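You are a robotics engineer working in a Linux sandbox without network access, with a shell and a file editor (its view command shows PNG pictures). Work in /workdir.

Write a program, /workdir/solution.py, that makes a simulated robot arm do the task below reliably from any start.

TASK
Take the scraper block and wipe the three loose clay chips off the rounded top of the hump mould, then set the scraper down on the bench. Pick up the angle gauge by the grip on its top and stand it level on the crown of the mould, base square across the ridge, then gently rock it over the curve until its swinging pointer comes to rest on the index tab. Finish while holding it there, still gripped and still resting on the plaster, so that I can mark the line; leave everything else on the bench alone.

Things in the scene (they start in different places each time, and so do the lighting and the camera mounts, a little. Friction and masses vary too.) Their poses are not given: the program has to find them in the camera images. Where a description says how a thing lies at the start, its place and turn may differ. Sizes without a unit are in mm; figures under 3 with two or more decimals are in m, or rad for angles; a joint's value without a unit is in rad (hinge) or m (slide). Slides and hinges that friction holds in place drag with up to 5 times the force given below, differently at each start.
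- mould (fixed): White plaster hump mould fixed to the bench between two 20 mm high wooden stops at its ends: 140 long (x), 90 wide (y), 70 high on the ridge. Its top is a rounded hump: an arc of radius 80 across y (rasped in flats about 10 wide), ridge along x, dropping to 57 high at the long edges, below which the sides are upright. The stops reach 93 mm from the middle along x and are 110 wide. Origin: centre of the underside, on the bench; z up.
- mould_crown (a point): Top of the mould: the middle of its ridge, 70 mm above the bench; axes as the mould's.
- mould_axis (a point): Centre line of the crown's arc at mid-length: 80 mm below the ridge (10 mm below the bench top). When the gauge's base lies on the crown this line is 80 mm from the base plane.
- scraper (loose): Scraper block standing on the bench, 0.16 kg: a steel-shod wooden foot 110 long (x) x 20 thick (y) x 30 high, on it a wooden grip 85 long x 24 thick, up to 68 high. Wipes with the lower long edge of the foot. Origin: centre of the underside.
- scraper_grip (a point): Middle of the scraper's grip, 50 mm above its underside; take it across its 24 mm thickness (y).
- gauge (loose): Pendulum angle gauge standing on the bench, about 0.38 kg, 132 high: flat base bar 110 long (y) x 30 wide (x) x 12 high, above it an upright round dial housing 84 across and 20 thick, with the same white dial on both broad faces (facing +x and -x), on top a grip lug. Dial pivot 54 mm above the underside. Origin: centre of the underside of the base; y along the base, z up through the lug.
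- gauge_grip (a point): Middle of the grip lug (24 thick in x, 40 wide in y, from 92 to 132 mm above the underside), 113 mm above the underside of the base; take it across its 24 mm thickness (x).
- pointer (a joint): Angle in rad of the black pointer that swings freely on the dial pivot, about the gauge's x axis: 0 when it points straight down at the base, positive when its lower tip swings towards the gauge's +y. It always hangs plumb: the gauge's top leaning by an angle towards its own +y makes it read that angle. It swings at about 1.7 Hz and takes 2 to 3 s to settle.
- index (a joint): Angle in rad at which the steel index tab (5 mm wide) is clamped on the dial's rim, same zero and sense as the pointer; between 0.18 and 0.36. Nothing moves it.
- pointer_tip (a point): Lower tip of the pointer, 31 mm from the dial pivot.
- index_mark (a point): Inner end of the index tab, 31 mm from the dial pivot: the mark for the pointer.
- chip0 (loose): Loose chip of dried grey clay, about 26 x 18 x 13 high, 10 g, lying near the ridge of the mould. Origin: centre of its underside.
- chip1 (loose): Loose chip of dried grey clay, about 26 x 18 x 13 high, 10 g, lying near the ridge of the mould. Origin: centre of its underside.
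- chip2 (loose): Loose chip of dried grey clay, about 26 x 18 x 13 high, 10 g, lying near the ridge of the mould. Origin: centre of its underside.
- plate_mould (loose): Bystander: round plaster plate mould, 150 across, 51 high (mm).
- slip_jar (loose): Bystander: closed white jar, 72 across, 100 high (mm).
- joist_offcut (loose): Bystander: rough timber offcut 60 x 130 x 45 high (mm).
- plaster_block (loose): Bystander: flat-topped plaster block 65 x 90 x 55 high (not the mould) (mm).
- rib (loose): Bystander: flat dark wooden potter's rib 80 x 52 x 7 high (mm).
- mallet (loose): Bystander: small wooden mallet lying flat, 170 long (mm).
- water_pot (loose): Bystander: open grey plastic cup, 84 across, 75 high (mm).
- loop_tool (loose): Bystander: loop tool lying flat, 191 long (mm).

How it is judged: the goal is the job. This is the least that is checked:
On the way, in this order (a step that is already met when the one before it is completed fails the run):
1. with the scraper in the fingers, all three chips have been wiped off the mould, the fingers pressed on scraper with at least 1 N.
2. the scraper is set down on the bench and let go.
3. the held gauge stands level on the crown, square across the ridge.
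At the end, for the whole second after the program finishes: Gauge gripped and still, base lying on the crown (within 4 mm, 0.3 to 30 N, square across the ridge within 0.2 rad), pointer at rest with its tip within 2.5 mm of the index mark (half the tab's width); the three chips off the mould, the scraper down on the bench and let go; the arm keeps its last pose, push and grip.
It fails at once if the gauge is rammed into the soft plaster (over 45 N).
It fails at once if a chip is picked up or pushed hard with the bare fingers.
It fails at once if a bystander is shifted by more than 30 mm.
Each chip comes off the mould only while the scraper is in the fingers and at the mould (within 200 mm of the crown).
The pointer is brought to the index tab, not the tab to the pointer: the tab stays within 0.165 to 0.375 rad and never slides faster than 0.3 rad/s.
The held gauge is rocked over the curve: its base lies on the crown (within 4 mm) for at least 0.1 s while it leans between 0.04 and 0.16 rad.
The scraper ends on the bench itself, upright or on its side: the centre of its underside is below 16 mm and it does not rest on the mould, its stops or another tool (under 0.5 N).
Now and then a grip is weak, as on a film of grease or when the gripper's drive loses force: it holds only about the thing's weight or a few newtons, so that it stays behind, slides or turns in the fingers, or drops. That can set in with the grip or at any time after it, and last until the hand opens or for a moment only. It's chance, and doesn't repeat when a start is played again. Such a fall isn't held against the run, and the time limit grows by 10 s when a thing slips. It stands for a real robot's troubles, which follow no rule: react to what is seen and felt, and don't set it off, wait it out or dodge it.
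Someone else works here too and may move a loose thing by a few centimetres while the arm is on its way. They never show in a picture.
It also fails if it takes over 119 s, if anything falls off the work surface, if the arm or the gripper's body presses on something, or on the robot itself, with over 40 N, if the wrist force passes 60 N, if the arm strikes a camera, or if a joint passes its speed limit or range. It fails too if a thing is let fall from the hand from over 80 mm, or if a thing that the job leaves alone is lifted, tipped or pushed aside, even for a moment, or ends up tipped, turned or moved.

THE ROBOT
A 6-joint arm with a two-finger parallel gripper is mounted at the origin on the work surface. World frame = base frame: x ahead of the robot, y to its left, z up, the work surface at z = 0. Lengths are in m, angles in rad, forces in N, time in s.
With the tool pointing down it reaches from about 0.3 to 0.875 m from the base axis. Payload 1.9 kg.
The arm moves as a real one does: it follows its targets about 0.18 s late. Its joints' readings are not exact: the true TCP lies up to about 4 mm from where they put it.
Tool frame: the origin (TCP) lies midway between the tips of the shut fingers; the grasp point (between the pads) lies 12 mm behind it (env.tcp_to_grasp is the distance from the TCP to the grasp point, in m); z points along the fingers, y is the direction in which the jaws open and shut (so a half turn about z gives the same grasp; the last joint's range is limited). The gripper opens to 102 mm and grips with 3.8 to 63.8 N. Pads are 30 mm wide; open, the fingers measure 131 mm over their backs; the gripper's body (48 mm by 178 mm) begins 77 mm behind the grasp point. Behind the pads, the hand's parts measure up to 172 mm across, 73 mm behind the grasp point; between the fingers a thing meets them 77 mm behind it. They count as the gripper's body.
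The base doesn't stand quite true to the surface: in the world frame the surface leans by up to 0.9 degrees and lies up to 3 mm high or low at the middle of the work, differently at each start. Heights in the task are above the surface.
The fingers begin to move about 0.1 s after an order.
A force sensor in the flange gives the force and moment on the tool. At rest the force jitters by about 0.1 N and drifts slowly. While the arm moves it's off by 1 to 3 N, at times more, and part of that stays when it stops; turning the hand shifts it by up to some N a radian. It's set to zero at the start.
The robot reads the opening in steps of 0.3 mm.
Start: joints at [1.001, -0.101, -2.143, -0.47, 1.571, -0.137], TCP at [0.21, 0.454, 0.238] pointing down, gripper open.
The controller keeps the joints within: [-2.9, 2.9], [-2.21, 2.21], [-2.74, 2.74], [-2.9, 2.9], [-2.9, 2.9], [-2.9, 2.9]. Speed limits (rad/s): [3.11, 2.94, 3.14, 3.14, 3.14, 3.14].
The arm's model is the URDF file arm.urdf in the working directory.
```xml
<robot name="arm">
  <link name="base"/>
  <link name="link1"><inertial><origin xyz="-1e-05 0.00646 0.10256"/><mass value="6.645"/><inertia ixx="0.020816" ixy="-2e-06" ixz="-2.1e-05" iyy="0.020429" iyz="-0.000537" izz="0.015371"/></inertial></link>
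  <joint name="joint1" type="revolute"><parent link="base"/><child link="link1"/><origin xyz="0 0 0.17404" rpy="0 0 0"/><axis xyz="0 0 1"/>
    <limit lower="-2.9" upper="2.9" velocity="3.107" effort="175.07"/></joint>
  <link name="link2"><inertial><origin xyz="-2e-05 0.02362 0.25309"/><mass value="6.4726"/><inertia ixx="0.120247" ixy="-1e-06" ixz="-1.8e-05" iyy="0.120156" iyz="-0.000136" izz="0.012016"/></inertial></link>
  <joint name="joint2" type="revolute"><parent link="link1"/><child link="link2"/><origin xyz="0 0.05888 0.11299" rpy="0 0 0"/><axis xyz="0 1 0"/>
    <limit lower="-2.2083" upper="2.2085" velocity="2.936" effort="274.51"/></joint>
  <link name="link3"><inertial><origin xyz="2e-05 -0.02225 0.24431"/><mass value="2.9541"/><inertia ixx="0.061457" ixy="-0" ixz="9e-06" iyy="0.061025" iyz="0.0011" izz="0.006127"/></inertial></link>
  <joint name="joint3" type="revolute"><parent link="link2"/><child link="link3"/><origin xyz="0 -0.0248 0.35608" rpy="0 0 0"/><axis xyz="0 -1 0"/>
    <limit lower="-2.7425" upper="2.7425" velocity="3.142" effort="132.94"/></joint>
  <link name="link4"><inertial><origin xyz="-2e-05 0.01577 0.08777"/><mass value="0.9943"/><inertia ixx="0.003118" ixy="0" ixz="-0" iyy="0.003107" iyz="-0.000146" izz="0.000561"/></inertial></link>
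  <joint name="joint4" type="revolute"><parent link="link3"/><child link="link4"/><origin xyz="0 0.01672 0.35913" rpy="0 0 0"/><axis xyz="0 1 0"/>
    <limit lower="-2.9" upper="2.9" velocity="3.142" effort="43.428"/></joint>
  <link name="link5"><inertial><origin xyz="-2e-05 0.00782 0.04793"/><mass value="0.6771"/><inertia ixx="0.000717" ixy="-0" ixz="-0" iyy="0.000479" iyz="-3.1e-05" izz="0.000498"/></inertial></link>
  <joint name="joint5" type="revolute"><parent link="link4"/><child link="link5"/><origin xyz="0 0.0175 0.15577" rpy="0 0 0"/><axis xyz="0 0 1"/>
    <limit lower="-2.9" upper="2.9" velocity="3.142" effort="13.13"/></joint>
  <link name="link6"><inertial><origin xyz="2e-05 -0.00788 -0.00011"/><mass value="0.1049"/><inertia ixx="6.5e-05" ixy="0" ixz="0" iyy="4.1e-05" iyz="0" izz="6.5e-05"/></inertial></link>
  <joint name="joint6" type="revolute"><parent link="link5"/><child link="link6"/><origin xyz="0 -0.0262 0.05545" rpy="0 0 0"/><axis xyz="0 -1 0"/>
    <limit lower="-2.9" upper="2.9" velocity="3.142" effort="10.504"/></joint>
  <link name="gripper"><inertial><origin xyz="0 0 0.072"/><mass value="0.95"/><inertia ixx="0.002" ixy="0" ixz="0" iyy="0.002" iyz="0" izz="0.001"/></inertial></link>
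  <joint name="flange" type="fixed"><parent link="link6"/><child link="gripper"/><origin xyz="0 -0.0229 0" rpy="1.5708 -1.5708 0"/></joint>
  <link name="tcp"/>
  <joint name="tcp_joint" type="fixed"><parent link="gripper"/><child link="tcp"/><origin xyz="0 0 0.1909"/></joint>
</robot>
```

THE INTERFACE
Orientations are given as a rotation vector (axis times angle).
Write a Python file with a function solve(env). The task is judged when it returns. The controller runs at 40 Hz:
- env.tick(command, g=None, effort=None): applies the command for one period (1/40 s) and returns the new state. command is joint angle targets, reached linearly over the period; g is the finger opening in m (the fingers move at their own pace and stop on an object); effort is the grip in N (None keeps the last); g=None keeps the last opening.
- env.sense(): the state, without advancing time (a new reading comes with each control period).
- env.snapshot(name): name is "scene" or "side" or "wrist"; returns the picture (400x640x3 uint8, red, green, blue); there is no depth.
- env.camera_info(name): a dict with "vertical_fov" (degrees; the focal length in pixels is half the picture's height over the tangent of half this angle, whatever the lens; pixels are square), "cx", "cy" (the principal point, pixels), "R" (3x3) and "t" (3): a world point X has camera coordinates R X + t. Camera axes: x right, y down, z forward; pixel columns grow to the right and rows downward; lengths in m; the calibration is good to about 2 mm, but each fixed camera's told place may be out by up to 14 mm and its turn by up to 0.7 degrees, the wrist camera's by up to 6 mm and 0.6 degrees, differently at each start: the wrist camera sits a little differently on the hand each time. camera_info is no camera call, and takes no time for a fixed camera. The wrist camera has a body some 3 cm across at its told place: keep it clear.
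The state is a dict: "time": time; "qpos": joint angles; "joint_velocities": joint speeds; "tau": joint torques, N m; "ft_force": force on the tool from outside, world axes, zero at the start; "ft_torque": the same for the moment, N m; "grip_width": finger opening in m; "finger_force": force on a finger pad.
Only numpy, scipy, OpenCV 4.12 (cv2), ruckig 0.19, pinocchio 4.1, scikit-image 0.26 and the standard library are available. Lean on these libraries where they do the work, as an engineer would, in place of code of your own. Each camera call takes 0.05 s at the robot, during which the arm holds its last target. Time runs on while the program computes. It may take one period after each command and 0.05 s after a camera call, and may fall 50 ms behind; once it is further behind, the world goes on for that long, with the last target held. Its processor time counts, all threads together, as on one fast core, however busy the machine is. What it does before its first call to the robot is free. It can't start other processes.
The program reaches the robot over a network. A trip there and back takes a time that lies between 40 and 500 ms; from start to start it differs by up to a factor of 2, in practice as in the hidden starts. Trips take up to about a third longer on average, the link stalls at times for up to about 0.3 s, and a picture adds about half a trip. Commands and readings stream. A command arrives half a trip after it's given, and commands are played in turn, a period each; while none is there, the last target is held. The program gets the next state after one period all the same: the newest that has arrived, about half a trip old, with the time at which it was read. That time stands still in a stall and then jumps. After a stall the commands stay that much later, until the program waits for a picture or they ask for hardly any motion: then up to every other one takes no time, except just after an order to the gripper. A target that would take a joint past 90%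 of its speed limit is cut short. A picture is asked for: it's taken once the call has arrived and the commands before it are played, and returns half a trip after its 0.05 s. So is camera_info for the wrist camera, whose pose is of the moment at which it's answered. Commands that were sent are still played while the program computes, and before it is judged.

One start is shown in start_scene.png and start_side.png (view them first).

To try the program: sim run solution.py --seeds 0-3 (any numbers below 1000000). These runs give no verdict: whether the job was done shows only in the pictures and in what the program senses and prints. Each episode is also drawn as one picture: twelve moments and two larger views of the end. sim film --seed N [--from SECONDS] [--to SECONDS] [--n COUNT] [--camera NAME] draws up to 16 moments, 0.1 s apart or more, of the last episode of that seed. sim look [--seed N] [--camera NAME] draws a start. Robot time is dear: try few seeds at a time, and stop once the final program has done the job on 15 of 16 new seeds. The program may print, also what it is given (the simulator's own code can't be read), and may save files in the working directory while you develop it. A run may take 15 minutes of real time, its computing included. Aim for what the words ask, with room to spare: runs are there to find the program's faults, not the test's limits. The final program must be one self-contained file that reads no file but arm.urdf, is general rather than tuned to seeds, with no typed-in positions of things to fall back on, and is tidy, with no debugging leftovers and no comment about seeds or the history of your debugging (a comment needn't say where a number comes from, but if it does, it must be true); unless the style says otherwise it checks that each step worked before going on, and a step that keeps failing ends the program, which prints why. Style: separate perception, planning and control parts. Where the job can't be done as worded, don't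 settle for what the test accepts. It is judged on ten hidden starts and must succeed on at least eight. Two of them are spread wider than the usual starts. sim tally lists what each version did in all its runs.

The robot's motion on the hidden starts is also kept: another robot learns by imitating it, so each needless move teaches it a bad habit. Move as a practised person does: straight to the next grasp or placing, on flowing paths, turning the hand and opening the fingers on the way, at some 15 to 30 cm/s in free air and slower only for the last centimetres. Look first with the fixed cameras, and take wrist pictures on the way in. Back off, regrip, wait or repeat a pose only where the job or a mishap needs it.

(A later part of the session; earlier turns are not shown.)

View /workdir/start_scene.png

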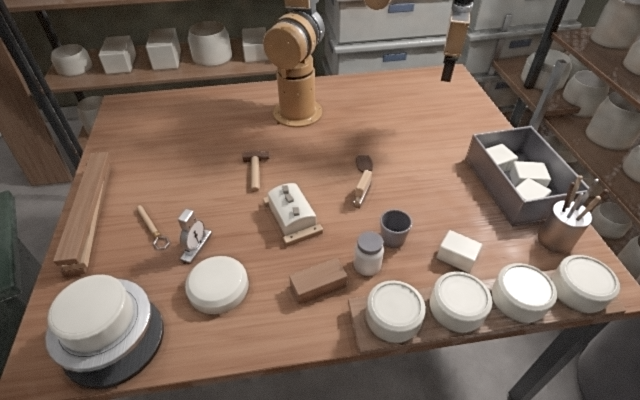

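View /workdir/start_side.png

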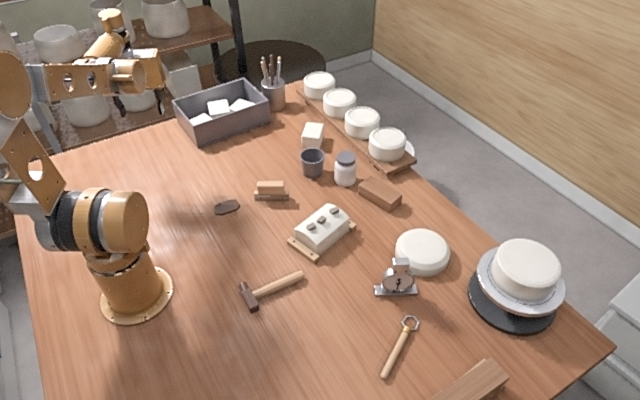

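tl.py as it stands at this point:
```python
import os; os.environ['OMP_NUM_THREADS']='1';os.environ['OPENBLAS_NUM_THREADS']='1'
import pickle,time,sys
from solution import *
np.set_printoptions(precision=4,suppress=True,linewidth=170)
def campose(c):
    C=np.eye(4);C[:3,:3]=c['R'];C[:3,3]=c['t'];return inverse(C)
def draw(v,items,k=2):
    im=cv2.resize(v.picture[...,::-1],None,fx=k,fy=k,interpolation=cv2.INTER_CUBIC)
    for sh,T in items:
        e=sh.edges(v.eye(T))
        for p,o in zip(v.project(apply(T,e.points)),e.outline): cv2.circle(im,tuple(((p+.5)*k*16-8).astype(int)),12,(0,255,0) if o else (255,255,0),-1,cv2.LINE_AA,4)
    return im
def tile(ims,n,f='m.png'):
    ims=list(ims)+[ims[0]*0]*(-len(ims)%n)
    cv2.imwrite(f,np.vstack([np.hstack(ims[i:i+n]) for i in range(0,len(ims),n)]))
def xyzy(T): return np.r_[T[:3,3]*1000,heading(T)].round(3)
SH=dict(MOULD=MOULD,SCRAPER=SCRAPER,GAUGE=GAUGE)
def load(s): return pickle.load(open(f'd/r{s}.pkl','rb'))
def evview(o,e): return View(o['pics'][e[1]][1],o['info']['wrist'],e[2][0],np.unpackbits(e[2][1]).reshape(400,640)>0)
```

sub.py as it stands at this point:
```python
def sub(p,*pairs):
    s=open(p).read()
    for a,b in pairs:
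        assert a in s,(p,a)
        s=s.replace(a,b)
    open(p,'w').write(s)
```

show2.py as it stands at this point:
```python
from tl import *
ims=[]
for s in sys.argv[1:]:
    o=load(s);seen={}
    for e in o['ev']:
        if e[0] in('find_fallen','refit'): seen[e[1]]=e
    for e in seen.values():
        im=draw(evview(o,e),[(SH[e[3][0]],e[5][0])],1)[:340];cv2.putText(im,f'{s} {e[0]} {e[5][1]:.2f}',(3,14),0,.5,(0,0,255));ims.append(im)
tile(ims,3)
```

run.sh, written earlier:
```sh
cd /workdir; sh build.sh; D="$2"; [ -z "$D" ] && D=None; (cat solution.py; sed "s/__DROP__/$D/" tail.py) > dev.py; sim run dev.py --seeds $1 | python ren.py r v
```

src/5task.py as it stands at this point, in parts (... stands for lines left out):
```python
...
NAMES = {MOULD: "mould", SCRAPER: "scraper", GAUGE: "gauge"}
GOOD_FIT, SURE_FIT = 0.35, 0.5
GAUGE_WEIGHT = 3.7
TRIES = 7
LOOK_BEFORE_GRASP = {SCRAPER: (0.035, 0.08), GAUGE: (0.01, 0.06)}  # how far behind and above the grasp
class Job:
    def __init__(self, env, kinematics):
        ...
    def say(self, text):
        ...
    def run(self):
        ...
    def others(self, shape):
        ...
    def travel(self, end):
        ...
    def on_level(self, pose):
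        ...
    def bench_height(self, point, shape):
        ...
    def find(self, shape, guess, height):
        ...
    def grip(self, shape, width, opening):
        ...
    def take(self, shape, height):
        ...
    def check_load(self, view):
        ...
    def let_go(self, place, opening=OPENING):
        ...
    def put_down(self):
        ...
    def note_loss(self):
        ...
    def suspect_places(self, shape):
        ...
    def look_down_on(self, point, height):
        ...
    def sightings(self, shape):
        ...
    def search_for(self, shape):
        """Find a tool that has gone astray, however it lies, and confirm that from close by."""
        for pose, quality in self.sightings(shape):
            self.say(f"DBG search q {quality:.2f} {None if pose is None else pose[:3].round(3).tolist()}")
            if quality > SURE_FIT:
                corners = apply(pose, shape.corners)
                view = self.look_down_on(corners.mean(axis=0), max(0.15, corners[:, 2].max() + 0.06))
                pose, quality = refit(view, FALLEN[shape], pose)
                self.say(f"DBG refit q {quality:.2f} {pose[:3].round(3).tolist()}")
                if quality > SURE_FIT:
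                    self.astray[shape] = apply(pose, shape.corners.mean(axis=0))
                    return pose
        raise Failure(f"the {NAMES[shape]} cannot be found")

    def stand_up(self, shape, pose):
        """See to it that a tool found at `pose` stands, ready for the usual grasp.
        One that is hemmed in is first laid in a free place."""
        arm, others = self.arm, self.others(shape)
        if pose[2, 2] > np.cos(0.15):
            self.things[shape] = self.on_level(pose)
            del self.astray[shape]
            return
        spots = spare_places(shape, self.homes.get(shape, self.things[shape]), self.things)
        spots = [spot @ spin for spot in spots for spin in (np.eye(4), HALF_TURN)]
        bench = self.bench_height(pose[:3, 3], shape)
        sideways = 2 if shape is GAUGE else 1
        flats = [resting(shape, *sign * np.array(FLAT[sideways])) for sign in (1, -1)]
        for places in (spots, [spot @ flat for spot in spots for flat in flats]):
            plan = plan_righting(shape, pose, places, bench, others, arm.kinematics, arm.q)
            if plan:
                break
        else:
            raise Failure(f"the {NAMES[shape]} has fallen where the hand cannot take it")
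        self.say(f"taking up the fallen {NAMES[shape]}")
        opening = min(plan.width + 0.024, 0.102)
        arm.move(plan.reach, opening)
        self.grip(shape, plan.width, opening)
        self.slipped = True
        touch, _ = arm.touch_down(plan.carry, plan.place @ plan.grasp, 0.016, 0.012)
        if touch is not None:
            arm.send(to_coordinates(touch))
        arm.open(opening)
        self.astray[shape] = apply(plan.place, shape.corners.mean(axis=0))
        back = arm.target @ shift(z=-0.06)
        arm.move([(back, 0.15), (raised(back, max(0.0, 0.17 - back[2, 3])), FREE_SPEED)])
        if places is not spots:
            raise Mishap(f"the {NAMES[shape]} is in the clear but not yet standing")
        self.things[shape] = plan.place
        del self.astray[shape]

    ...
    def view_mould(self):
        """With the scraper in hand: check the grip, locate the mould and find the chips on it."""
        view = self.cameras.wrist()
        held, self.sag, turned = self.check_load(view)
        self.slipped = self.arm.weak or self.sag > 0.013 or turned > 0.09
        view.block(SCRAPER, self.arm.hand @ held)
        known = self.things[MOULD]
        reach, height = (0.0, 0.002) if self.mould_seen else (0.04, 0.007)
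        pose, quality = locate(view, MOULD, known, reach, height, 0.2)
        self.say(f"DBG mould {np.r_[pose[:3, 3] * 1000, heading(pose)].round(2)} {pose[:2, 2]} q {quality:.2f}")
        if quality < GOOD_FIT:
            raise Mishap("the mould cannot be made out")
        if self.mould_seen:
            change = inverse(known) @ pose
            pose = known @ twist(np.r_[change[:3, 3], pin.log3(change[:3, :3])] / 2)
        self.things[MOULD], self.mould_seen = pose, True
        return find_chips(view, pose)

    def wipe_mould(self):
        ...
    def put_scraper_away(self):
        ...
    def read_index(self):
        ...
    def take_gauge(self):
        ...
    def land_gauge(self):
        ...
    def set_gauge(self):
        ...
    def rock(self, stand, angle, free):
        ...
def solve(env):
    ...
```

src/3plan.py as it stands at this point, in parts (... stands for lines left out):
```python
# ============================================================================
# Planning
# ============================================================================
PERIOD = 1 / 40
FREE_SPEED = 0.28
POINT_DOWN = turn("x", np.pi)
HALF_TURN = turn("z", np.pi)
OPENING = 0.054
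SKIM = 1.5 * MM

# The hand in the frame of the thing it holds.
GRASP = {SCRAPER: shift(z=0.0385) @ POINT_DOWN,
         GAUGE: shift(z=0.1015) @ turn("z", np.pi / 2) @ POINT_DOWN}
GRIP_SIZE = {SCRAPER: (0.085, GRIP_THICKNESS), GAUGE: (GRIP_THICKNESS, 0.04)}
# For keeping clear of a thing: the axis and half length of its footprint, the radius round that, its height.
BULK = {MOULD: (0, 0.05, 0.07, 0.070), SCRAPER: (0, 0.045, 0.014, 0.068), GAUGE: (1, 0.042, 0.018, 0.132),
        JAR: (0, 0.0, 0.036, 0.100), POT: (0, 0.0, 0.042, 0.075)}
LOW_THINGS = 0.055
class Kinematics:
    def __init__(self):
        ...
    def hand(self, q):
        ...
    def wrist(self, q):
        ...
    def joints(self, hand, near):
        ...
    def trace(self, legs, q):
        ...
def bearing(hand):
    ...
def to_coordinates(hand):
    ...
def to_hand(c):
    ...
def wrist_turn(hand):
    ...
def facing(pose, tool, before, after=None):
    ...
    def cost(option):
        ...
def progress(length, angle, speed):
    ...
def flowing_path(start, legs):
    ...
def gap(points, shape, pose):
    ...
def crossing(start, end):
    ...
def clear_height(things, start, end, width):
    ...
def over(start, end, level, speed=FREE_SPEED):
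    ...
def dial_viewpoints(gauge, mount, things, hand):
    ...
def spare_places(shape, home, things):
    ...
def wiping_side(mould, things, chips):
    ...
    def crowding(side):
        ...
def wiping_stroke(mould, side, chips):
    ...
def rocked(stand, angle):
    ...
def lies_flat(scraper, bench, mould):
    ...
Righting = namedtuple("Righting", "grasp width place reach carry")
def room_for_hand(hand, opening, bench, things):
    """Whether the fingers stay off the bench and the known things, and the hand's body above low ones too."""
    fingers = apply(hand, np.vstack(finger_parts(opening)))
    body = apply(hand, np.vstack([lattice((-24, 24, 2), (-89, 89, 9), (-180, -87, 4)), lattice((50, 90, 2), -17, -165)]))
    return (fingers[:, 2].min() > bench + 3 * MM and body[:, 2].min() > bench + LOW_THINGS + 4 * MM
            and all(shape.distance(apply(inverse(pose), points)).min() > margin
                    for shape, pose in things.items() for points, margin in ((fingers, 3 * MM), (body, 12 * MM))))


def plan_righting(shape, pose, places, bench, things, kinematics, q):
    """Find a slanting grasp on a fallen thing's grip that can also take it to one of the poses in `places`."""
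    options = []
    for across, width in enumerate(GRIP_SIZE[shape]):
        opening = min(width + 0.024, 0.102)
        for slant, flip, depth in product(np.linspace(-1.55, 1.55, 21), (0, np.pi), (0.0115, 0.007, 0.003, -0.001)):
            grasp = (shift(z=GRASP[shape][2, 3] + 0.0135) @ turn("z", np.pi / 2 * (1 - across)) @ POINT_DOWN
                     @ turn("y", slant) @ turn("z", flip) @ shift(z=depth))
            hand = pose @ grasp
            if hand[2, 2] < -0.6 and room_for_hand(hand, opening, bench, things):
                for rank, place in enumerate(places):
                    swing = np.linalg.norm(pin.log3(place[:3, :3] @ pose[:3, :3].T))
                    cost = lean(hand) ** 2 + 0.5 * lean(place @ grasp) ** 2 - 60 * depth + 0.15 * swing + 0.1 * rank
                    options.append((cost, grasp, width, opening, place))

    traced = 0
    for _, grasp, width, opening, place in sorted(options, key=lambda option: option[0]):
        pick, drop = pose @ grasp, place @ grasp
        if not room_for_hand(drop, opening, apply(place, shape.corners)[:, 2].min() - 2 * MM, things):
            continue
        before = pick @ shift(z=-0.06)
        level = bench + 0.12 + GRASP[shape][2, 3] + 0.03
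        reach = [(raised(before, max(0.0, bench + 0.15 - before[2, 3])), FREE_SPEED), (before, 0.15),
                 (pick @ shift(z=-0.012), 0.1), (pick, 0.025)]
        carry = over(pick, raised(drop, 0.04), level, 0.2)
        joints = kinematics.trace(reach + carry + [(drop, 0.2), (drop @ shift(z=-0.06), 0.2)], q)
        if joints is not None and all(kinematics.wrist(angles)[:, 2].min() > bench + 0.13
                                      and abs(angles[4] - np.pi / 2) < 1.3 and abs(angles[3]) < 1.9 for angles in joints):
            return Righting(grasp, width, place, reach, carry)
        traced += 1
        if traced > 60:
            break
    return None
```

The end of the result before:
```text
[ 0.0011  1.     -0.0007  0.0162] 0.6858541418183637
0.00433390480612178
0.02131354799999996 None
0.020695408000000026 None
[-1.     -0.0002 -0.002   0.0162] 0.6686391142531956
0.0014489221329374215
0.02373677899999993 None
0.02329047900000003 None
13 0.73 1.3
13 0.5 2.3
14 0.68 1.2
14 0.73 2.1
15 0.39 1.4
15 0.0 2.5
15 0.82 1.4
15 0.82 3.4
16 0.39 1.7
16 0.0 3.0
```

```bash
cd /workdir; cat > t14.py <<'E'
from tl import *
for s in (14,15):
    o=load(s)
    pose,home,th,q=pickle.load(open(f'd/fall{s}.pkl','rb'));sh=SCRAPER if th[4] is None else GAUGE;th={k:th[i] for i,k in enumerate((MOULD,JAR,POT,GAUGE,SCRAPER)) if th[i] is not None}
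    e=[e for e in o['ev'] if e[0]=='refit'][-1];pose,ql=refit(evview(o,e),FALLEN[sh],pose);b=apply(pose,sh.corners)[:,2].min()
    for across in (0,1):
      for slant in np.linspace(-1.55,1.55,21):
        g=shift(z=GRASP[sh][2,3]+.0135)@turn('z',np.pi/2*(1-across))@POINT_DOWN@turn('y',slant)@shift(z=.003);h=pose@g
        if h[2,2]<-.6:
            op=min(GRIP_SIZE[sh][across]+.024,.102);f=apply(h,np.vstack(finger_parts(op)));bd=apply(h,lattice((-24, 24, 2), (-89, 89, 9), (-180, -87, 4)))
            print(s,across,round(lean(h),2),round(f[:,2].min()-b,4),round(bd[:,2].min()-b,3),[(k.distance(apply(inverse(T),f)).min().round(3).item(),k.distance(apply(inverse(T),bd)).min().round(3).item()) for k,T in th.items()])
E
python t14.py
```

```text
14 0 0.02 0.008 0.095 [(0.002, 0.034), (0.166, 0.145), (0.262, 0.247), (0.14, 0.126)]
14 0 0.18 0.0057 0.09 [(-0.002, 0.027), (0.157, 0.122), (0.253, 0.221), (0.132, 0.113)]
14 0 0.33 0.0036 0.083 [(-0.005, 0.018), (0.148, 0.1), (0.244, 0.195), (0.125, 0.105)]
14 0 0.49 0.0017 0.075 [(-0.007, 0.009), (0.14, 0.08), (0.236, 0.175), (0.118, 0.089)]
14 0 0.64 0.0 0.065 [(-0.009, -0.001), (0.133, 0.063), (0.229, 0.157), (0.112, 0.074)]
14 0 0.8 -0.0014 0.053 [(-0.014, -0.012), (0.128, 0.052), (0.223, 0.142), (0.107, 0.062)]
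15 1 0.8 0.0013 0.056 [(0.197, 0.247), (0.117, 0.153), (-0.001, 0.043), (0.115, 0.073)]
15 1 0.64 0.0027 0.067 [(0.196, 0.235), (0.117, 0.141), (-0.002, 0.031), (0.118, 0.071)]
15 1 0.49 0.0044 0.077 [(0.195, 0.222), (0.116, 0.129), (-0.003, 0.026), (0.123, 0.073)]
15 1 0.33 0.0063 0.086 [(0.195, 0.209), (0.116, 0.116), (-0.003, 0.028), (0.128, 0.078)]
15 1 0.18 0.0084 0.093 [(0.194, 0.196), (0.116, 0.104), (-0.003, 0.028), (0.133, 0.087)]
15 1 0.02 0.0107 0.098 [(0.195, 0.182), (0.112, 0.091), (-0.007, 0.025), (0.137, 0.097)]
```

```bash
cd /workdir; python - <<'E'
from sub import sub
sub('src/5task.py',('''                    self.astray[shape] = apply(pose, shape.corners.mean(axis=0))
                    return pose
''','''                    self.astray[shape] = apply(pose, shape.corners.mean(axis=0))
                    for other in (JAR, POT):
                        score, place = best_near([view], other, self.things[other], 0.03, 0.002, [0.0])
                        if score > 0.7:
                            self.things[other] = place
                    return pose
'''),('''            pose = known @ twist(np.r_[change[:3, 3], pin.log3(change[:3, :3])] / 2)
''','''            pose = known @ twist(np.r_[change[:3, 3], pin.log3(change[:3, :3])] / 2)
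        else:  # the fixed cameras misplace the other things much as they did the mould
            for other in (JAR, POT, GAUGE):
                self.things[other] = shift(*(pose - known)[:2, 3]) @ self.things[other]
'''),("        opening = min(plan.width + 0.024, 0.102)\n","        opening = plan.width + SNUG\n"))
sub('src/3plan.py',("opening = min(width + 0.024, 0.102)","opening = width + SNUG"),("OPENING = 0.054\n","OPENING = 0.054\nSNUG = 0.016  # how much wider than a fallen tool's grip the fingers open\n"),("((fingers, 3 * MM), (body, 12 * MM))","((fingers, 2 * MM), (body, 10 * MM))"),("fingers[:, 2].min() > bench + 3 * MM","fingers[:, 2].min() > bench + 2.5 * MM"))
E
sh run.sh 14,17 '{1:1.3}';sh run.sh 16,18 '{2:1.1}'; python show2.py 14 17 16 18
```

View /workdir/m.png

```text
seed 14: ran (58.47 s, 6.67 s of it while the program computed)
  peaks (forces smoothed over 0.04 s; joint_speed as a share of its limit): {'wrist_N': 14.87, 'joint_speed': 0.47}
  printed:
      7.8 s  DBG scraper [ 559.16 -342.6     5.31    0.08] q 0.73
    INJECT drop 11.1333
     12.0 s  wipe_mould: the load slipped out of the fingers
     13.9 s  DBG search q 0.59 [[0.951, 0.305, 0.048, 0.419], [-0.305, 0.908, 0.287, -0.199], [0.044, -0.288, 0.957, 0.006]]
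     16.8 s  DBG refit q 0.41 [[0.948, 0.316, 0.026, 0.414], [-0.315, 0.93, 0.19, -0.2], [0.036, -0.189, 0.981, 0.01]]
     21.6 s  DBG search q 0.72 [[-0.981, 0.171, -0.096, 0.533], [-0.17, -0.985, -0.017, -0.187], [-0.097, -0.0, 0.995, 0.009]]
     24.3 s  DBG refit q 0.65 [[-0.986, 0.167, 0.001, 0.53], [-0.167, -0.986, -0.003, -0.188], [0.0, -0.003, 1.0, 0.003]]
     25.6 s  DBG scraper [ 529.72 -187.67    3.23    0.17] q 0.70
     29.8 s  DBG in hand [-1.272  0.417] 0.006
     29.8 s  DBG mould [557.78   0.08   3.46   0.21] [-0.002 -0.002] q 0.66
     32.8 s  DBG touch -0.1 chips 1321
     36.2 s  DBG in hand [-1.22  0.22] 0.006
     36.2 s  DBG mould [556.95   0.81   2.9    0.21] [-0.001 -0.004] q 0.66
     36.2 s  the mould is clear
     39.4 s  DBG put down 0.0
     39.8 s  the scraper is on the bench
     42.5 s  DBG gauge [605.02 175.17   0.56  -2.54] q 0.52
     42.5 s  DBG index 0.195 0.30
     45.0 s  DBG gauge [605.48 174.42   2.26  -2.54] q 0.59
     49.1 s  DBG in hand [-2.659  0.097] 0.013
     49.1 s  DBG weight 4.9
     49.1 s  DBG mould [ 0.519 -2.294 -0.994] q 0.67
     51.9 s  DBG touch -0.5
     56.4 s  DBG in hand [-2.744 -0.039] 0.014
     56.6 s  DBG depth 0.4 force 6.5
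     56.6 s  the gauge rests on the crown, leaning 0.20 rad; mark the line
seed 17: ran (78.33 s, 9.14 s of it while the program computed)
  peaks (forces smoothed over 0.04 s; joint_speed as a share of its limit): {'wrist_N': 12.96, 'joint_speed': 0.54}
  printed:
      5.6 s  DBG scraper [463.15 218.96  10.53  -0.63] q 0.61
    INJECT drop 8.9167
     10.0 s  wipe_mould: the load slipped out of the fingers
     11.8 s  DBG search q 0.70 [[0.991, 0.001, -0.131, 0.574], [-0.131, 0.0, -0.991, 0.115], [-0.0, 1.0, 0.001, 0.03]]
     14.3 s  DBG refit q 0.76 [[0.989, -0.066, -0.133, 0.575], [-0.126, 0.096, -0.987, 0.115], [0.078, 0.993, 0.086, 0.027]]
     14.3 s  taking up the fallen scraper
     24.4 s  wipe_mould: the scraper is in the clear but not yet standing
     26.1 s  DBG search q 0.73 [[0.814, 0.001, -0.581, 0.482], [-0.581, 0.002, -0.814, 0.244], [0.0, 1.0, 0.002, 0.021]]
     28.4 s  DBG refit q 0.68 [[0.814, 0.002, -0.581, 0.483], [-0.581, 0.004, -0.814, 0.244], [0.001, 1.0, 0.004, 0.02]]
     28.4 s  taking up the fallen scraper
     33.8 s  wipe_mould: the scraper is in the clear but not yet standing
     35.5 s  DBG search q 0.74 [[0.817, 0.001, -0.577, 0.483], [-0.577, 0.002, -0.817, 0.244], [0.0, 1.0, 0.002, 0.021]]
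     37.9 s  DBG refit q 0.68 [[0.817, 0.002, -0.576, 0.484], [-0.576, 0.004, -0.817, 0.244], [0.0, 1.0, 0.004, 0.02]]
     37.9 s  taking up the fallen scraper
     43.2 s  wipe_mould: the scraper is in the clear but not yet standing
     45.0 s  DBG search q 0.74 [[0.823, 0.001, -0.568, 0.487], [-0.568, 0.002, -0.823, 0.245], [0.0, 1.0, 0.002, 0.022]]
     47.6 s  DBG refit q 0.68 [[0.824, 0.002, -0.567, 0.486], [-0.567, 0.004, -0.823, 0.245], [0.0, 1.0, 0.004, 0.019]]
     47.6 s  taking up the fallen scraper
     58.1 s  wipe_mould: the scraper is in the clear but not yet standing
     59.8 s  DBG search q 0.74 [[0.812, 0.001, -0.583, 0.483], [-0.583, 0.002, -0.812, 0.246], [0.0, 1.0, 0.002, 0.021]]
     62.1 s  DBG refit q 0.68 [[0.813, 0.002, -0.583, 0.485], [-0.583, 0.003, -0.813, 0.246], [0.0, 1.0, 0.004, 0.02]]
     62.1 s  taking up the fallen scraper
     67.3 s  wipe_mould: the scraper is in the clear but not yet standing
     69.0 s  DBG search q 0.74 [[0.814, 0.001, -0.581, 0.485], [-0.581, 0.002, -0.814, 0.246], [0.0, 1.0, 0.002, 0.021]]
     71.4 s  DBG refit q 0.69 [[0.815, 0.002, -0.579, 0.485], [-0.579, 0.004, -0.815, 0.246], [0.0, 1.0, 0.004, 0.019]]
     71.4 s  taking up the fallen scraper
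     76.5 s  wipe_mould: the scraper is in the clear but not yet standing
    Stopped: wipe_mould keeps failing: the scraper is in the clear but not yet standing.
seed 14 drawn, picture: /workdir/pics/film_50_14.png
seed 17 drawn, picture: /workdir/pics/film_50_17.png
2 run
seed 16: ran (56.0 s, 4.37 s of it while the program computed)
  peaks (forces smoothed over 0.04 s; joint_speed as a share of its limit): {'wrist_N': 10.16, 'joint_speed': 0.57}; upsets: ['scraper was moved 20 mm at 6.0 s']
  printed:
      7.4 s  DBG scraper [ 480.59 -387.01    3.63    1.24] q 0.55
     12.4 s  DBG in hand [0.099 0.924] -0.000
     12.4 s  DBG mould [460.82  81.13   4.03  -0.1 ] [ 0.004 -0.   ] q 0.72
     16.2 s  DBG touch -2.9 chips 1305
     19.2 s  DBG in hand [-0.022  1.747] 0.001
     19.2 s  DBG mould [460.71  80.02   4.21  -0.1 ] [0.006 0.001] q 0.73
     19.2 s  the mould is clear
     23.5 s  DBG put down -0.0
     23.9 s  the scraper is on the bench
     28.0 s  DBG gauge [499.77 298.03   6.13   0.47] q 0.50
     28.0 s  DBG index -0.280 0.34
     30.2 s  DBG gauge [498.59 296.68   5.1    0.46] q 0.52
    INJECT drop 33.05
     33.8 s  set_gauge: the load slipped out of the fingers
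     35.5 s  DBG search q 0.57 [[-0.793, -0.609, -0.004, 0.531], [0.609, -0.793, 0.001, 0.194], [-0.004, -0.002, 1.0, 0.008]]
     38.2 s  DBG refit q 0.56 [[-0.792, -0.611, -0.002, 0.531], [0.611, -0.791, 0.013, 0.194], [-0.009, 0.009, 1.0, 0.005]]
     40.3 s  DBG gauge [531.48 193.15   3.85  -0.65] q 0.47
     40.3 s  DBG index -0.260 0.38
     42.2 s  DBG gauge [530.84 194.13  -1.12  -0.64] q 0.67
     46.2 s  DBG in hand [-0.634 -3.209] 0.000
     46.2 s  DBG weight 4.1
     46.2 s  DBG mould [-1.485 -0.73  -0.415] q 0.75
     49.8 s  DBG touch -4.9
     54.1 s  DBG in hand [-1.389 -2.709] 0.012
     54.3 s  DBG depth 0.8 force 6.6
     54.3 s  the gauge rests on the crown, leaning 0.26 rad; mark the line
seed 18: ran (54.58 s, 4.2 s of it while the program computed)
  peaks (forces smoothed over 0.04 s; joint_speed as a share of its limit): {'wrist_N': 12.35, 'joint_speed': 0.55}; upsets: ['scraper was moved 35 mm at 5.0 s']
  printed:
      6.0 s  DBG scraper [552.03 286.8    0.93   0.67] q 0.71
     10.7 s  DBG in hand [-0.383 -3.443] -0.002
     10.7 s  DBG mould [604.47 -40.13   6.21  -0.26] [-0.007 -0.   ] q 0.73
     14.7 s  DBG touch -4.6 chips 1671
     18.1 s  DBG in hand [-1.504 -0.22 ] -0.000
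     18.1 s  DBG mould [604.59 -40.15   6.78  -0.26] [-0.009 -0.   ] q 0.76
     18.1 s  the mould is clear
     21.7 s  DBG put down -0.0
     22.1 s  the scraper is on the bench
     25.6 s  DBG gauge [ 523.27 -376.53    3.12   -2.13] q 0.47
     25.6 s  DBG index 0.220 0.55
     27.6 s  DBG gauge [ 525.97 -373.76    2.6    -2.13] q 0.67
    INJECT drop 30.5417
     31.5 s  set_gauge: the load slipped out of the fingers
     33.6 s  DBG search q 0.72 [[0.753, -0.658, -0.008, 0.516], [0.658, 0.753, 0.001, -0.242], [0.006, -0.006, 1.0, 0.003]]
     36.0 s  DBG refit q 0.64 [[0.745, -0.667, -0.006, 0.515], [0.667, 0.745, -0.0, -0.242], [0.004, -0.004, 1.0, 0.004]]
     38.5 s  DBG gauge [ 513.39 -241.6     1.33   -2.38] q 0.44
     38.5 s  DBG index 0.220 0.48
     40.4 s  DBG gauge [ 516.59 -240.52    2.16   -2.42] q 0.69
     44.8 s  DBG in hand [-0.405 -3.075] -0.001
     44.8 s  DBG weight 4.8
     44.8 s  DBG mould [ 0.88  -0.268  0.098] q 0.70
     48.0 s  DBG touch -2.6
     52.5 s  DBG in hand [-0.539 -2.843] -0.003
     52.7 s  DBG depth 0.3 force 5.0
     52.7 s  the gauge rests on the crown, leaning 0.22 rad; mark the line
seed 16 drawn, picture: /workdir/pics/film_52_16.png
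seed 18 drawn, picture: /workdir/pics/film_52_18.png
2 run
```

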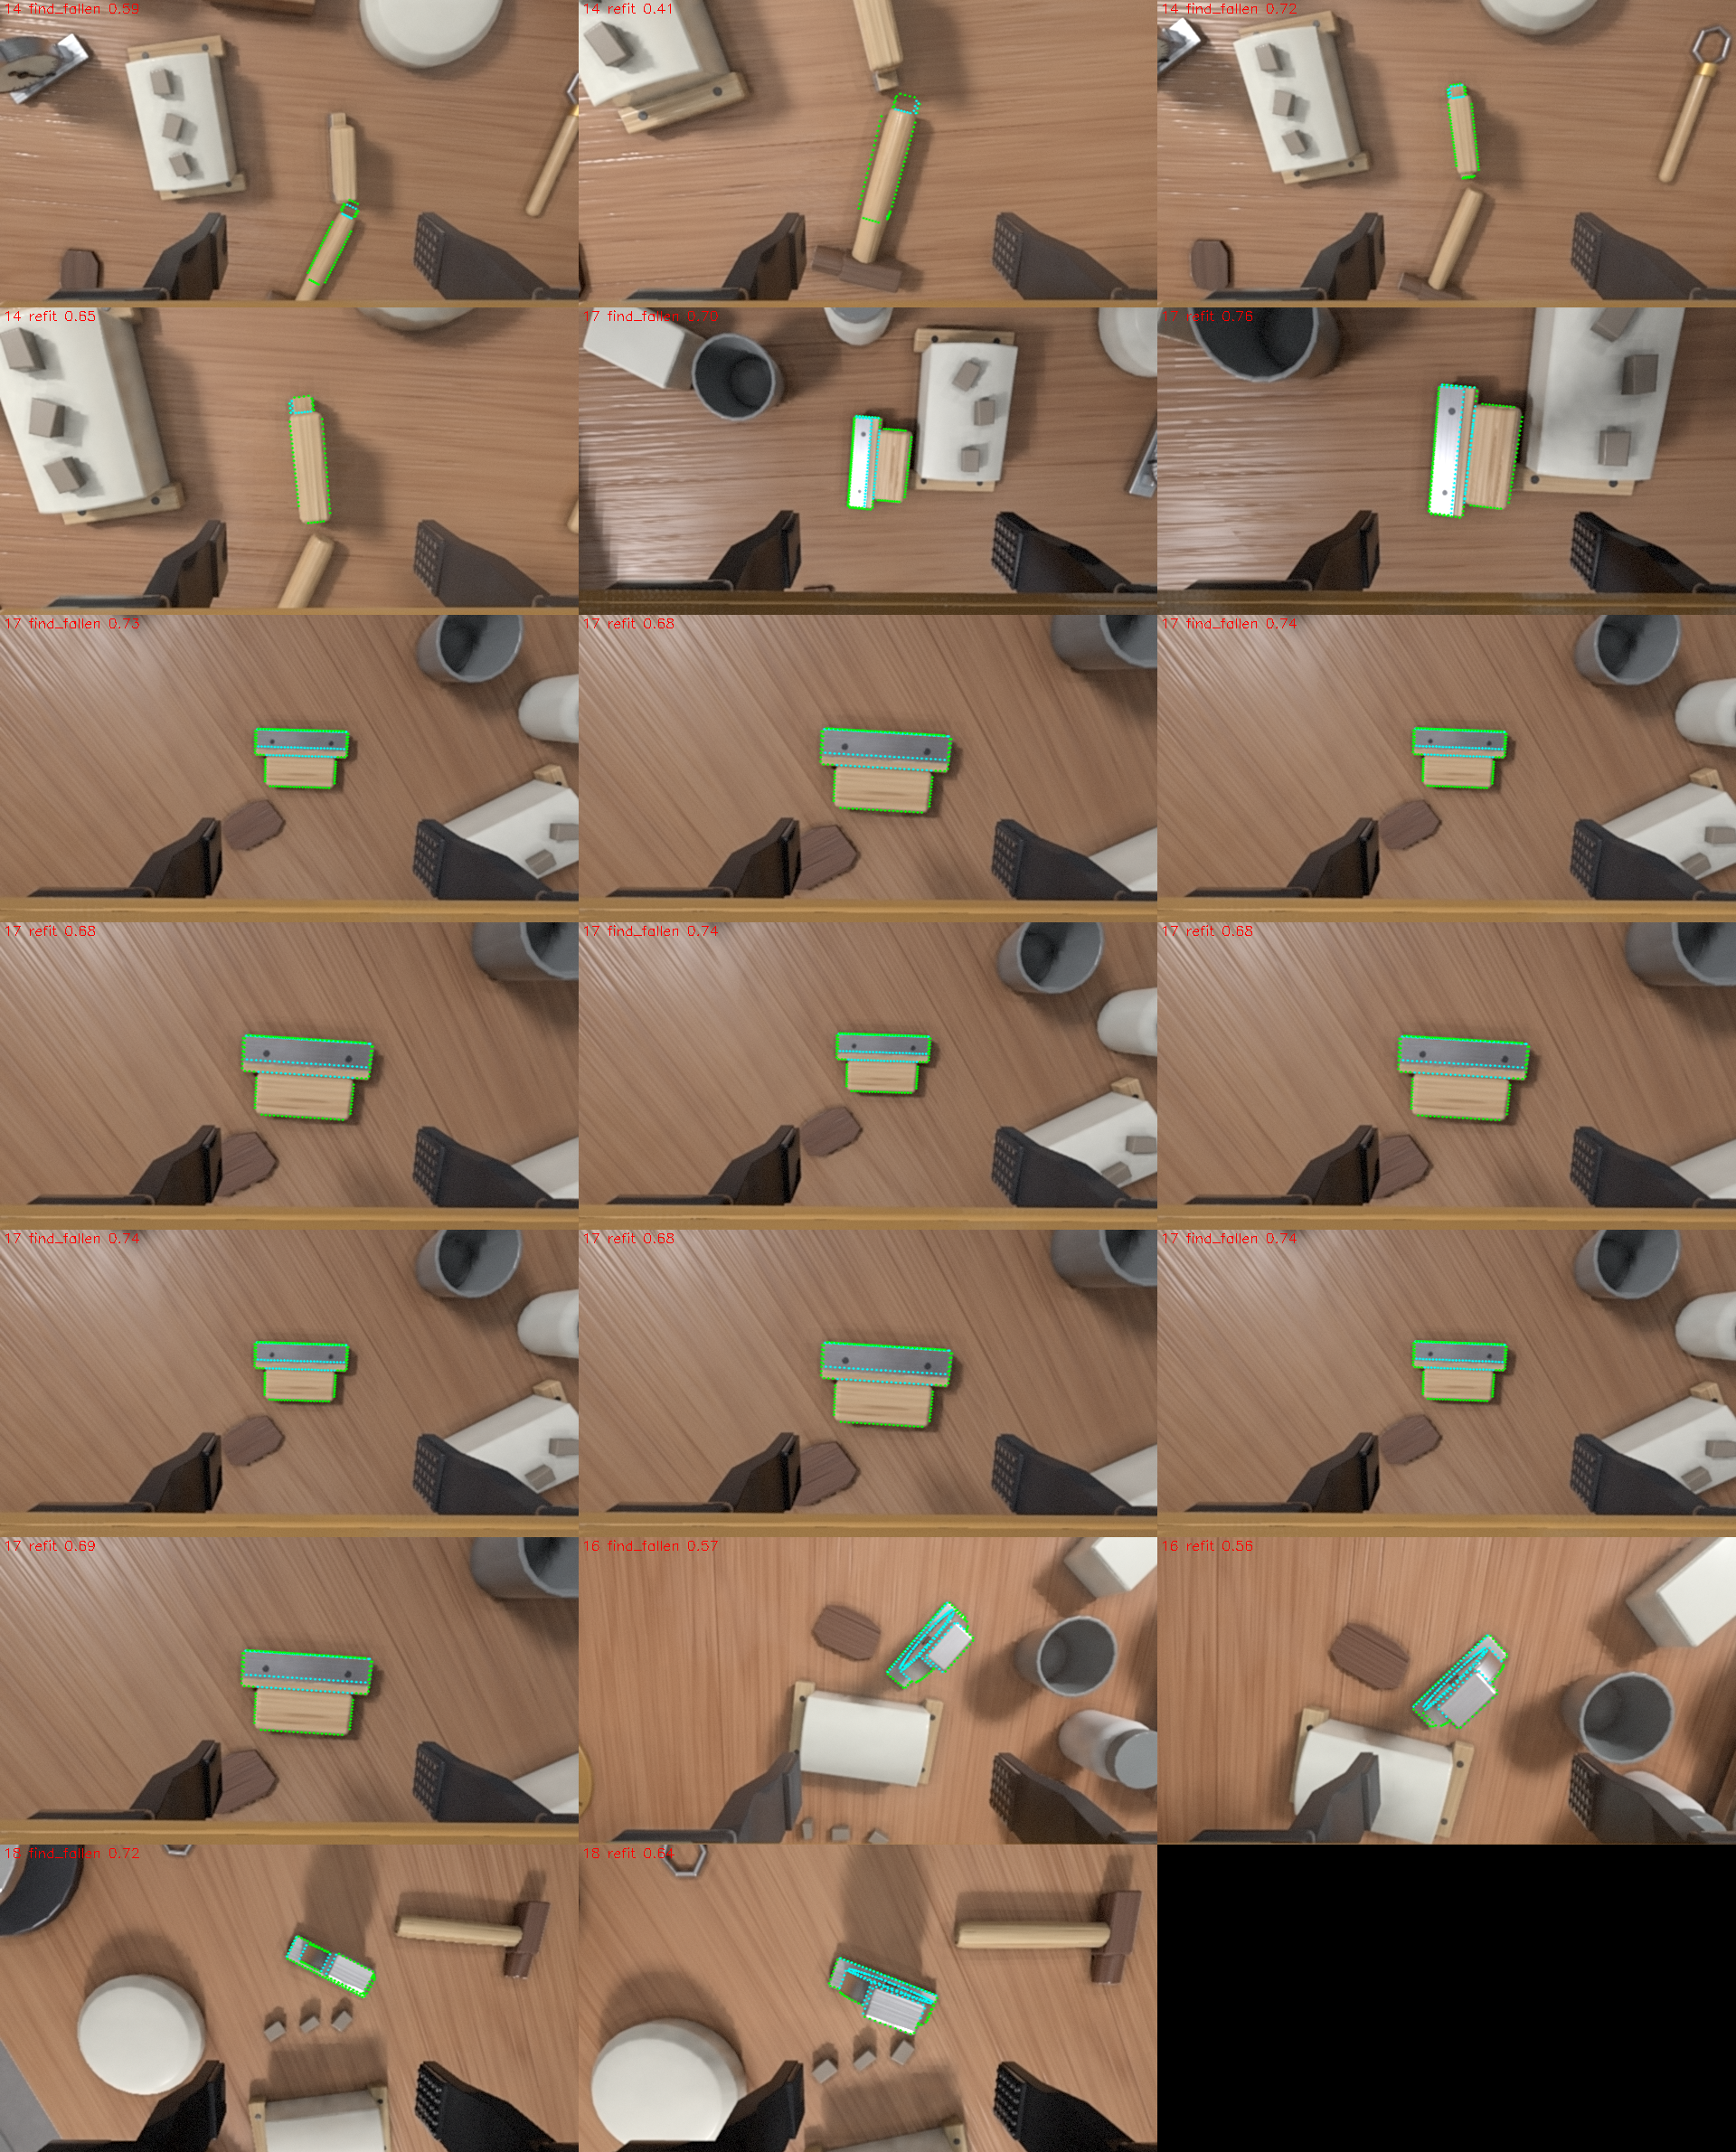

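```bash
cd /workdir; cat > t14.py <<'E'
from tl import *
K=Kinematics();sh=SCRAPER
o=load(17);vs=[View(p[1],o['info'][p[0]],campose(o['info'][p[0]])) for p in o['pics'][1:3]];th={k:v[0][1] for k,v in survey(vs).items()};th.pop(sh)
home=[e for e in o['ev'] if e[0]=='locate'][0][5][0];q=o['log'][-1][0];b=home[2,3]
pose=[e for e in o['ev'] if e[0]=='refit'][-1][5][0]
pickle.dump((pose,home,{i:th.get(k) for i,k in enumerate((MOULD,JAR,POT,GAUGE,SCRAPER))},q),open(f'd/fall17.pkl','wb'))
for slant in np.linspace(-1.55,1.55,21):
  for d in(.003,-.001):
    g=shift(z=GRASP[sh][2,3]+.0135)@turn('z',np.pi/2)@POINT_DOWN@turn('y',slant)@shift(z=d);h=pose@g
    if h[2,2]<-.6:
        f=apply(h,np.vstack(finger_parts(.101)));B=lattice((-24, 24, 2), (-89, 89, 9), (-180, -87, 4))
        print(d,round(lean(h),2),round(f[:,2].min()-b,4),round(apply(h,B)[:,2].min()-b,3),round(apply(home@g,B)[:,2].min()-b,3))
E
python t14.py
```

```text
0.003 0.02 0.0051 0.092 0.03
-0.001 0.02 0.0091 0.096 0.03
0.003 0.17 0.0029 0.088 0.043
-0.001 0.17 0.0068 0.091 0.044
0.003 0.33 0.0008 0.081 0.057
-0.001 0.33 0.0046 0.085 0.058
0.003 0.48 -0.0012 0.072 0.07
-0.001 0.48 0.0024 0.076 0.072
0.003 0.64 -0.0028 0.062 0.083
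-0.001 0.64 0.0004 0.065 0.085
0.003 0.79 -0.0042 0.051 0.095
-0.001 0.79 -0.0014 0.054 0.098
```

```bash
cd /workdir; python - <<'E'
from sub import sub
sub('src/3plan.py',("product(np.linspace(-1.55, 1.55, 21), (0, np.pi), (0.0115, 0.007, 0.003, -0.001))","product(np.linspace(-1.55, 1.55, 27), (0, np.pi), np.linspace(-0.004, 0.011, 6))"))
sub('src/5task.py',("        bench = self.bench_height(pose[:3, 3], shape)\n        sideways","        bench = min(self.bench_height(pose[:3, 3], shape), apply(pose, shape.corners)[:, 2].min())\n        sideways"))
E
sh run.sh 17 '{1:1.3}' | grep -v 'DBG in\|DBG mould' ;sh run.sh 16,19,20 '{2:1.55}'| grep -v 'DBG mould'
```

```text
seed 17: ran (70.63 s, 9.26 s of it while the program computed)
  peaks (forces smoothed over 0.04 s; joint_speed as a share of its limit): {'wrist_N': 6.86, 'joint_speed': 0.53}
  printed:
      5.6 s  DBG scraper [463.2  218.56   6.12  -0.63] q 0.61
    INJECT drop 8.9333
     10.1 s  wipe_mould: the load slipped out of the fingers
     11.9 s  DBG search q 0.72 [[0.85, 0.0, -0.526, 0.579], [-0.526, -0.001, -0.85, 0.134], [-0.001, 1.0, -0.001, 0.021]]
     14.4 s  DBG refit q 0.75 [[0.853, 0.002, -0.523, 0.58], [-0.523, 0.003, -0.853, 0.135], [0.0, 1.0, 0.004, 0.02]]
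     14.4 s  taking up the fallen scraper
     20.2 s  wipe_mould: the scraper is in the clear but not yet standing
     22.2 s  DBG search q 0.62 [[0.847, -0.0, -0.531, 0.581], [-0.531, 0.003, -0.847, 0.136], [0.002, 1.0, 0.002, 0.022]]
     24.9 s  DBG refit q 0.69 [[0.857, 0.002, -0.515, 0.581], [-0.515, 0.004, -0.857, 0.135], [0.0, 1.0, 0.004, 0.02]]
     24.9 s  taking up the fallen scraper
     29.0 s  wipe_mould: the load slipped out of the fingers
     30.9 s  DBG search q 0.65 [[0.857, -0.001, -0.516, 0.579], [-0.516, -0.001, -0.857, 0.133], [0.0, 1.0, -0.001, 0.021]]
     33.5 s  DBG refit q 0.70 [[0.859, 0.002, -0.512, 0.581], [-0.512, 0.003, -0.859, 0.135], [0.0, 1.0, 0.004, 0.019]]
     33.5 s  taking up the fallen scraper
     38.5 s  wipe_mould: the scraper is in the clear but not yet standing
     40.5 s  DBG search q 0.63 [[0.851, -0.002, -0.525, 0.581], [-0.525, 0.002, -0.851, 0.135], [0.003, 1.0, 0.0, 0.02]]
     43.3 s  DBG refit q 0.69 [[0.86, 0.002, -0.511, 0.581], [-0.511, 0.004, -0.86, 0.135], [0.001, 1.0, 0.004, 0.02]]
     43.3 s  taking up the fallen scraper
     48.4 s  wipe_mould: the scraper is in the clear but not yet standing
     50.5 s  DBG search q 0.61 [[0.852, -0.0, -0.523, 0.581], [-0.523, 0.003, -0.852, 0.136], [0.002, 1.0, 0.002, 0.021]]
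     53.2 s  DBG refit q 0.69 [[0.862, 0.002, -0.507, 0.582], [-0.507, 0.004, -0.862, 0.135], [0.0, 1.0, 0.005, 0.019]]
     53.2 s  taking up the fallen scraper
     58.7 s  wipe_mould: the scraper is in the clear but not yet standing
     60.8 s  DBG search q 0.67 [[0.848, -0.0, -0.53, 0.591], [-0.53, 0.003, -0.848, 0.141], [0.002, 1.0, 0.003, 0.022]]
     63.6 s  DBG refit q 0.69 [[0.858, 0.002, -0.514, 0.593], [-0.514, 0.004, -0.858, 0.14], [0.0, 1.0, 0.004, 0.019]]
     63.6 s  taking up the fallen scraper
     68.9 s  wipe_mould: the scraper is in the clear but not yet standing
    Stopped: wipe_mould keeps failing: the scraper is in the clear but not yet standing.
seed 17 drawn, picture: /workdir/pics/film_53_17.png
1 run
seed 16: ran (52.94 s, 12.73 s of it while the program computed)
  peaks (forces smoothed over 0.04 s; joint_speed as a share of its limit): {'wrist_N': 10.52, 'joint_speed': 0.57}; upsets: ['scraper was moved 20 mm at 6.3 s']
  printed:
      7.6 s  DBG scraper [ 480.42 -386.93    7.35    1.24] q 0.54
     12.6 s  DBG in hand [0.242 2.316] 0.001
     15.7 s  DBG touch 0.7 chips 1307
     18.6 s  DBG in hand [0.276 2.079] 0.000
     18.6 s  the mould is clear
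     22.9 s  DBG put down -0.0
     23.3 s  the scraper is on the bench
     27.4 s  DBG gauge [498.44 296.21   2.3    0.44] q 0.48
     27.4 s  DBG index -0.280 0.35
     29.8 s  DBG gauge [499.08 296.87   1.13   0.47] q 0.58
    INJECT drop 33.0917
     33.9 s  DBG in hand [-0.343 -1.471] -0.016
     33.9 s  DBG weight 0.1
     33.9 s  set_gauge: the gauge has slid in the fingers
     34.2 s  set_gauge: the load slipped out of the fingers
     35.8 s  DBG search q 0.45 [[0.086, 0.002, 0.996, 0.416], [0.996, -0.003, -0.086, 0.14], [0.003, 1.0, -0.002, 0.043]]
     42.0 s  DBG search q 0.00 [[0.258, -0.966, -0.0, 0.847], [0.966, 0.258, -0.001, -0.424], [0.001, -0.0, 1.0, 0.018]]
     45.6 s  DBG search q 0.00 [[-0.995, 0.0, 0.102, 0.379], [0.102, -0.0, 0.995, 0.027], [0.0, 1.0, 0.0, 0.054]]
     45.6 s  DBG search q 0.00 None
     45.6 s  DBG search q 0.00 [[-0.212, -0.708, -0.674, 0.752], [-0.188, -0.647, 0.739, -0.31], [-0.959, 0.283, 0.004, 0.039]]
    Stopped: the gauge cannot be found.
seed 19: ran (54.91 s, 4.65 s of it while the program computed)
  peaks (forces smoothed over 0.04 s; joint_speed as a share of its limit): {'wrist_N': 12.0, 'joint_speed': 0.49}
  printed:
      6.1 s  DBG scraper [558.3  385.02   3.59   1.8 ] q 0.72
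     11.1 s  DBG in hand [-0.205 -3.2  ] -0.001
     14.5 s  DBG touch -1.4 chips 1490
     17.9 s  DBG in hand [0.135 0.021] -0.029
     17.9 s  the mould is clear
     21.9 s  DBG put down -0.0
     22.4 s  the scraper is on the bench
     26.1 s  DBG gauge [ 592.95 -290.24    2.17   -0.9 ] q 0.46
     26.1 s  DBG index -0.275 0.27
     28.0 s  DBG gauge [ 593.16 -288.96    2.35   -0.91] q 0.68
    INJECT drop 31.45
     32.4 s  set_gauge: the load slipped out of the fingers
     34.2 s  DBG search q 0.61 [[0.681, 0.732, -0.006, 0.482], [-0.732, 0.681, -0.002, -0.132], [0.003, 0.006, 1.0, 0.002]]
     37.1 s  DBG refit q 0.62 [[0.658, 0.753, -0.009, 0.483], [-0.753, 0.658, 0.002, -0.132], [0.007, 0.005, 1.0, 0.004]]
     39.2 s  DBG gauge [ 483.24 -131.63    0.69   -0.86] q 0.48
     39.2 s  DBG index -0.280 0.37
     41.3 s  DBG gauge [ 482.47 -132.24    0.48   -0.86] q 0.66
     45.4 s  DBG in hand [-1.218 -3.326] 0.017
     45.4 s  DBG weight 2.9
     48.4 s  DBG touch -1.2
     52.8 s  DBG in hand [-1.076  2.898] 0.014
     53.1 s  DBG depth 0.0 force 8.1
     53.1 s  the gauge rests on the crown, leaning 0.28 rad; mark the line
seed 20: ran (49.79 s, 11.99 s of it while the program computed)
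  peaks (forces smoothed over 0.04 s; joint_speed as a share of its limit): {'wrist_N': 14.92, 'joint_speed': 0.54}; upsets: ['scraper was moved 26 mm at 6.1 s']
  printed:
      7.4 s  DBG scraper [ 412.88 -270.46    3.78    0.65] q 0.67
     11.5 s  DBG in hand [0.137 0.653] -0.026
     14.3 s  DBG touch 0.6 chips 1261
     17.6 s  DBG in hand [0.079 0.932] -0.026
     17.6 s  the mould is clear
     20.8 s  DBG put down 0.1
     21.2 s  the scraper is on the bench
     24.7 s  DBG gauge [553.58 223.96   1.21  -0.4 ] q 0.50
     24.7 s  DBG index -0.315 0.30
     26.5 s  DBG gauge [553.47 224.11   1.11  -0.39] q 0.69
    INJECT drop 29.875
     31.3 s  set_gauge: the load slipped out of the fingers
     33.0 s  DBG search q 0.43 [[-0.956, 0.294, 0.0, 0.516], [-0.294, -0.956, -0.001, -0.009], [-0.0, -0.001, 1.0, 0.018]]
     37.7 s  DBG search q 0.52 [[-0.957, 0.001, -0.292, 0.528], [-0.29, 0.112, 0.951, -0.055], [0.034, 0.994, -0.107, 0.132]]
     39.9 s  DBG refit q 0.40 [[-0.946, -0.001, -0.323, 0.527], [-0.323, 0.001, 0.946, -0.047], [-0.001, 1.0, -0.001, 0.128]]
     42.6 s  DBG search q 0.00 [[-0.0, -0.61, -0.792, 0.803], [-0.0, -0.792, 0.61, -0.229], [-1.0, 0.0, 0.0, 0.02]]
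     42.6 s  DBG search q 0.50 [[0.961, -0.254, 0.109, 0.508], [0.277, 0.89, -0.362, 0.018], [-0.005, 0.378, 0.926, 0.021]]
     42.6 s  DBG search q 0.46 [[0.957, -0.265, 0.117, 0.512], [0.29, 0.871, -0.397, 0.004], [0.004, 0.414, 0.91, 0.026]]
    Stopped: the gauge cannot be found.
seed 16 drawn, picture: /workdir/pics/film_56_16.png
seed 19 drawn, picture: /workdir/pics/film_56_19.png
seed 20 drawn, picture: /workdir/pics/film_56_20.png
3 run
```

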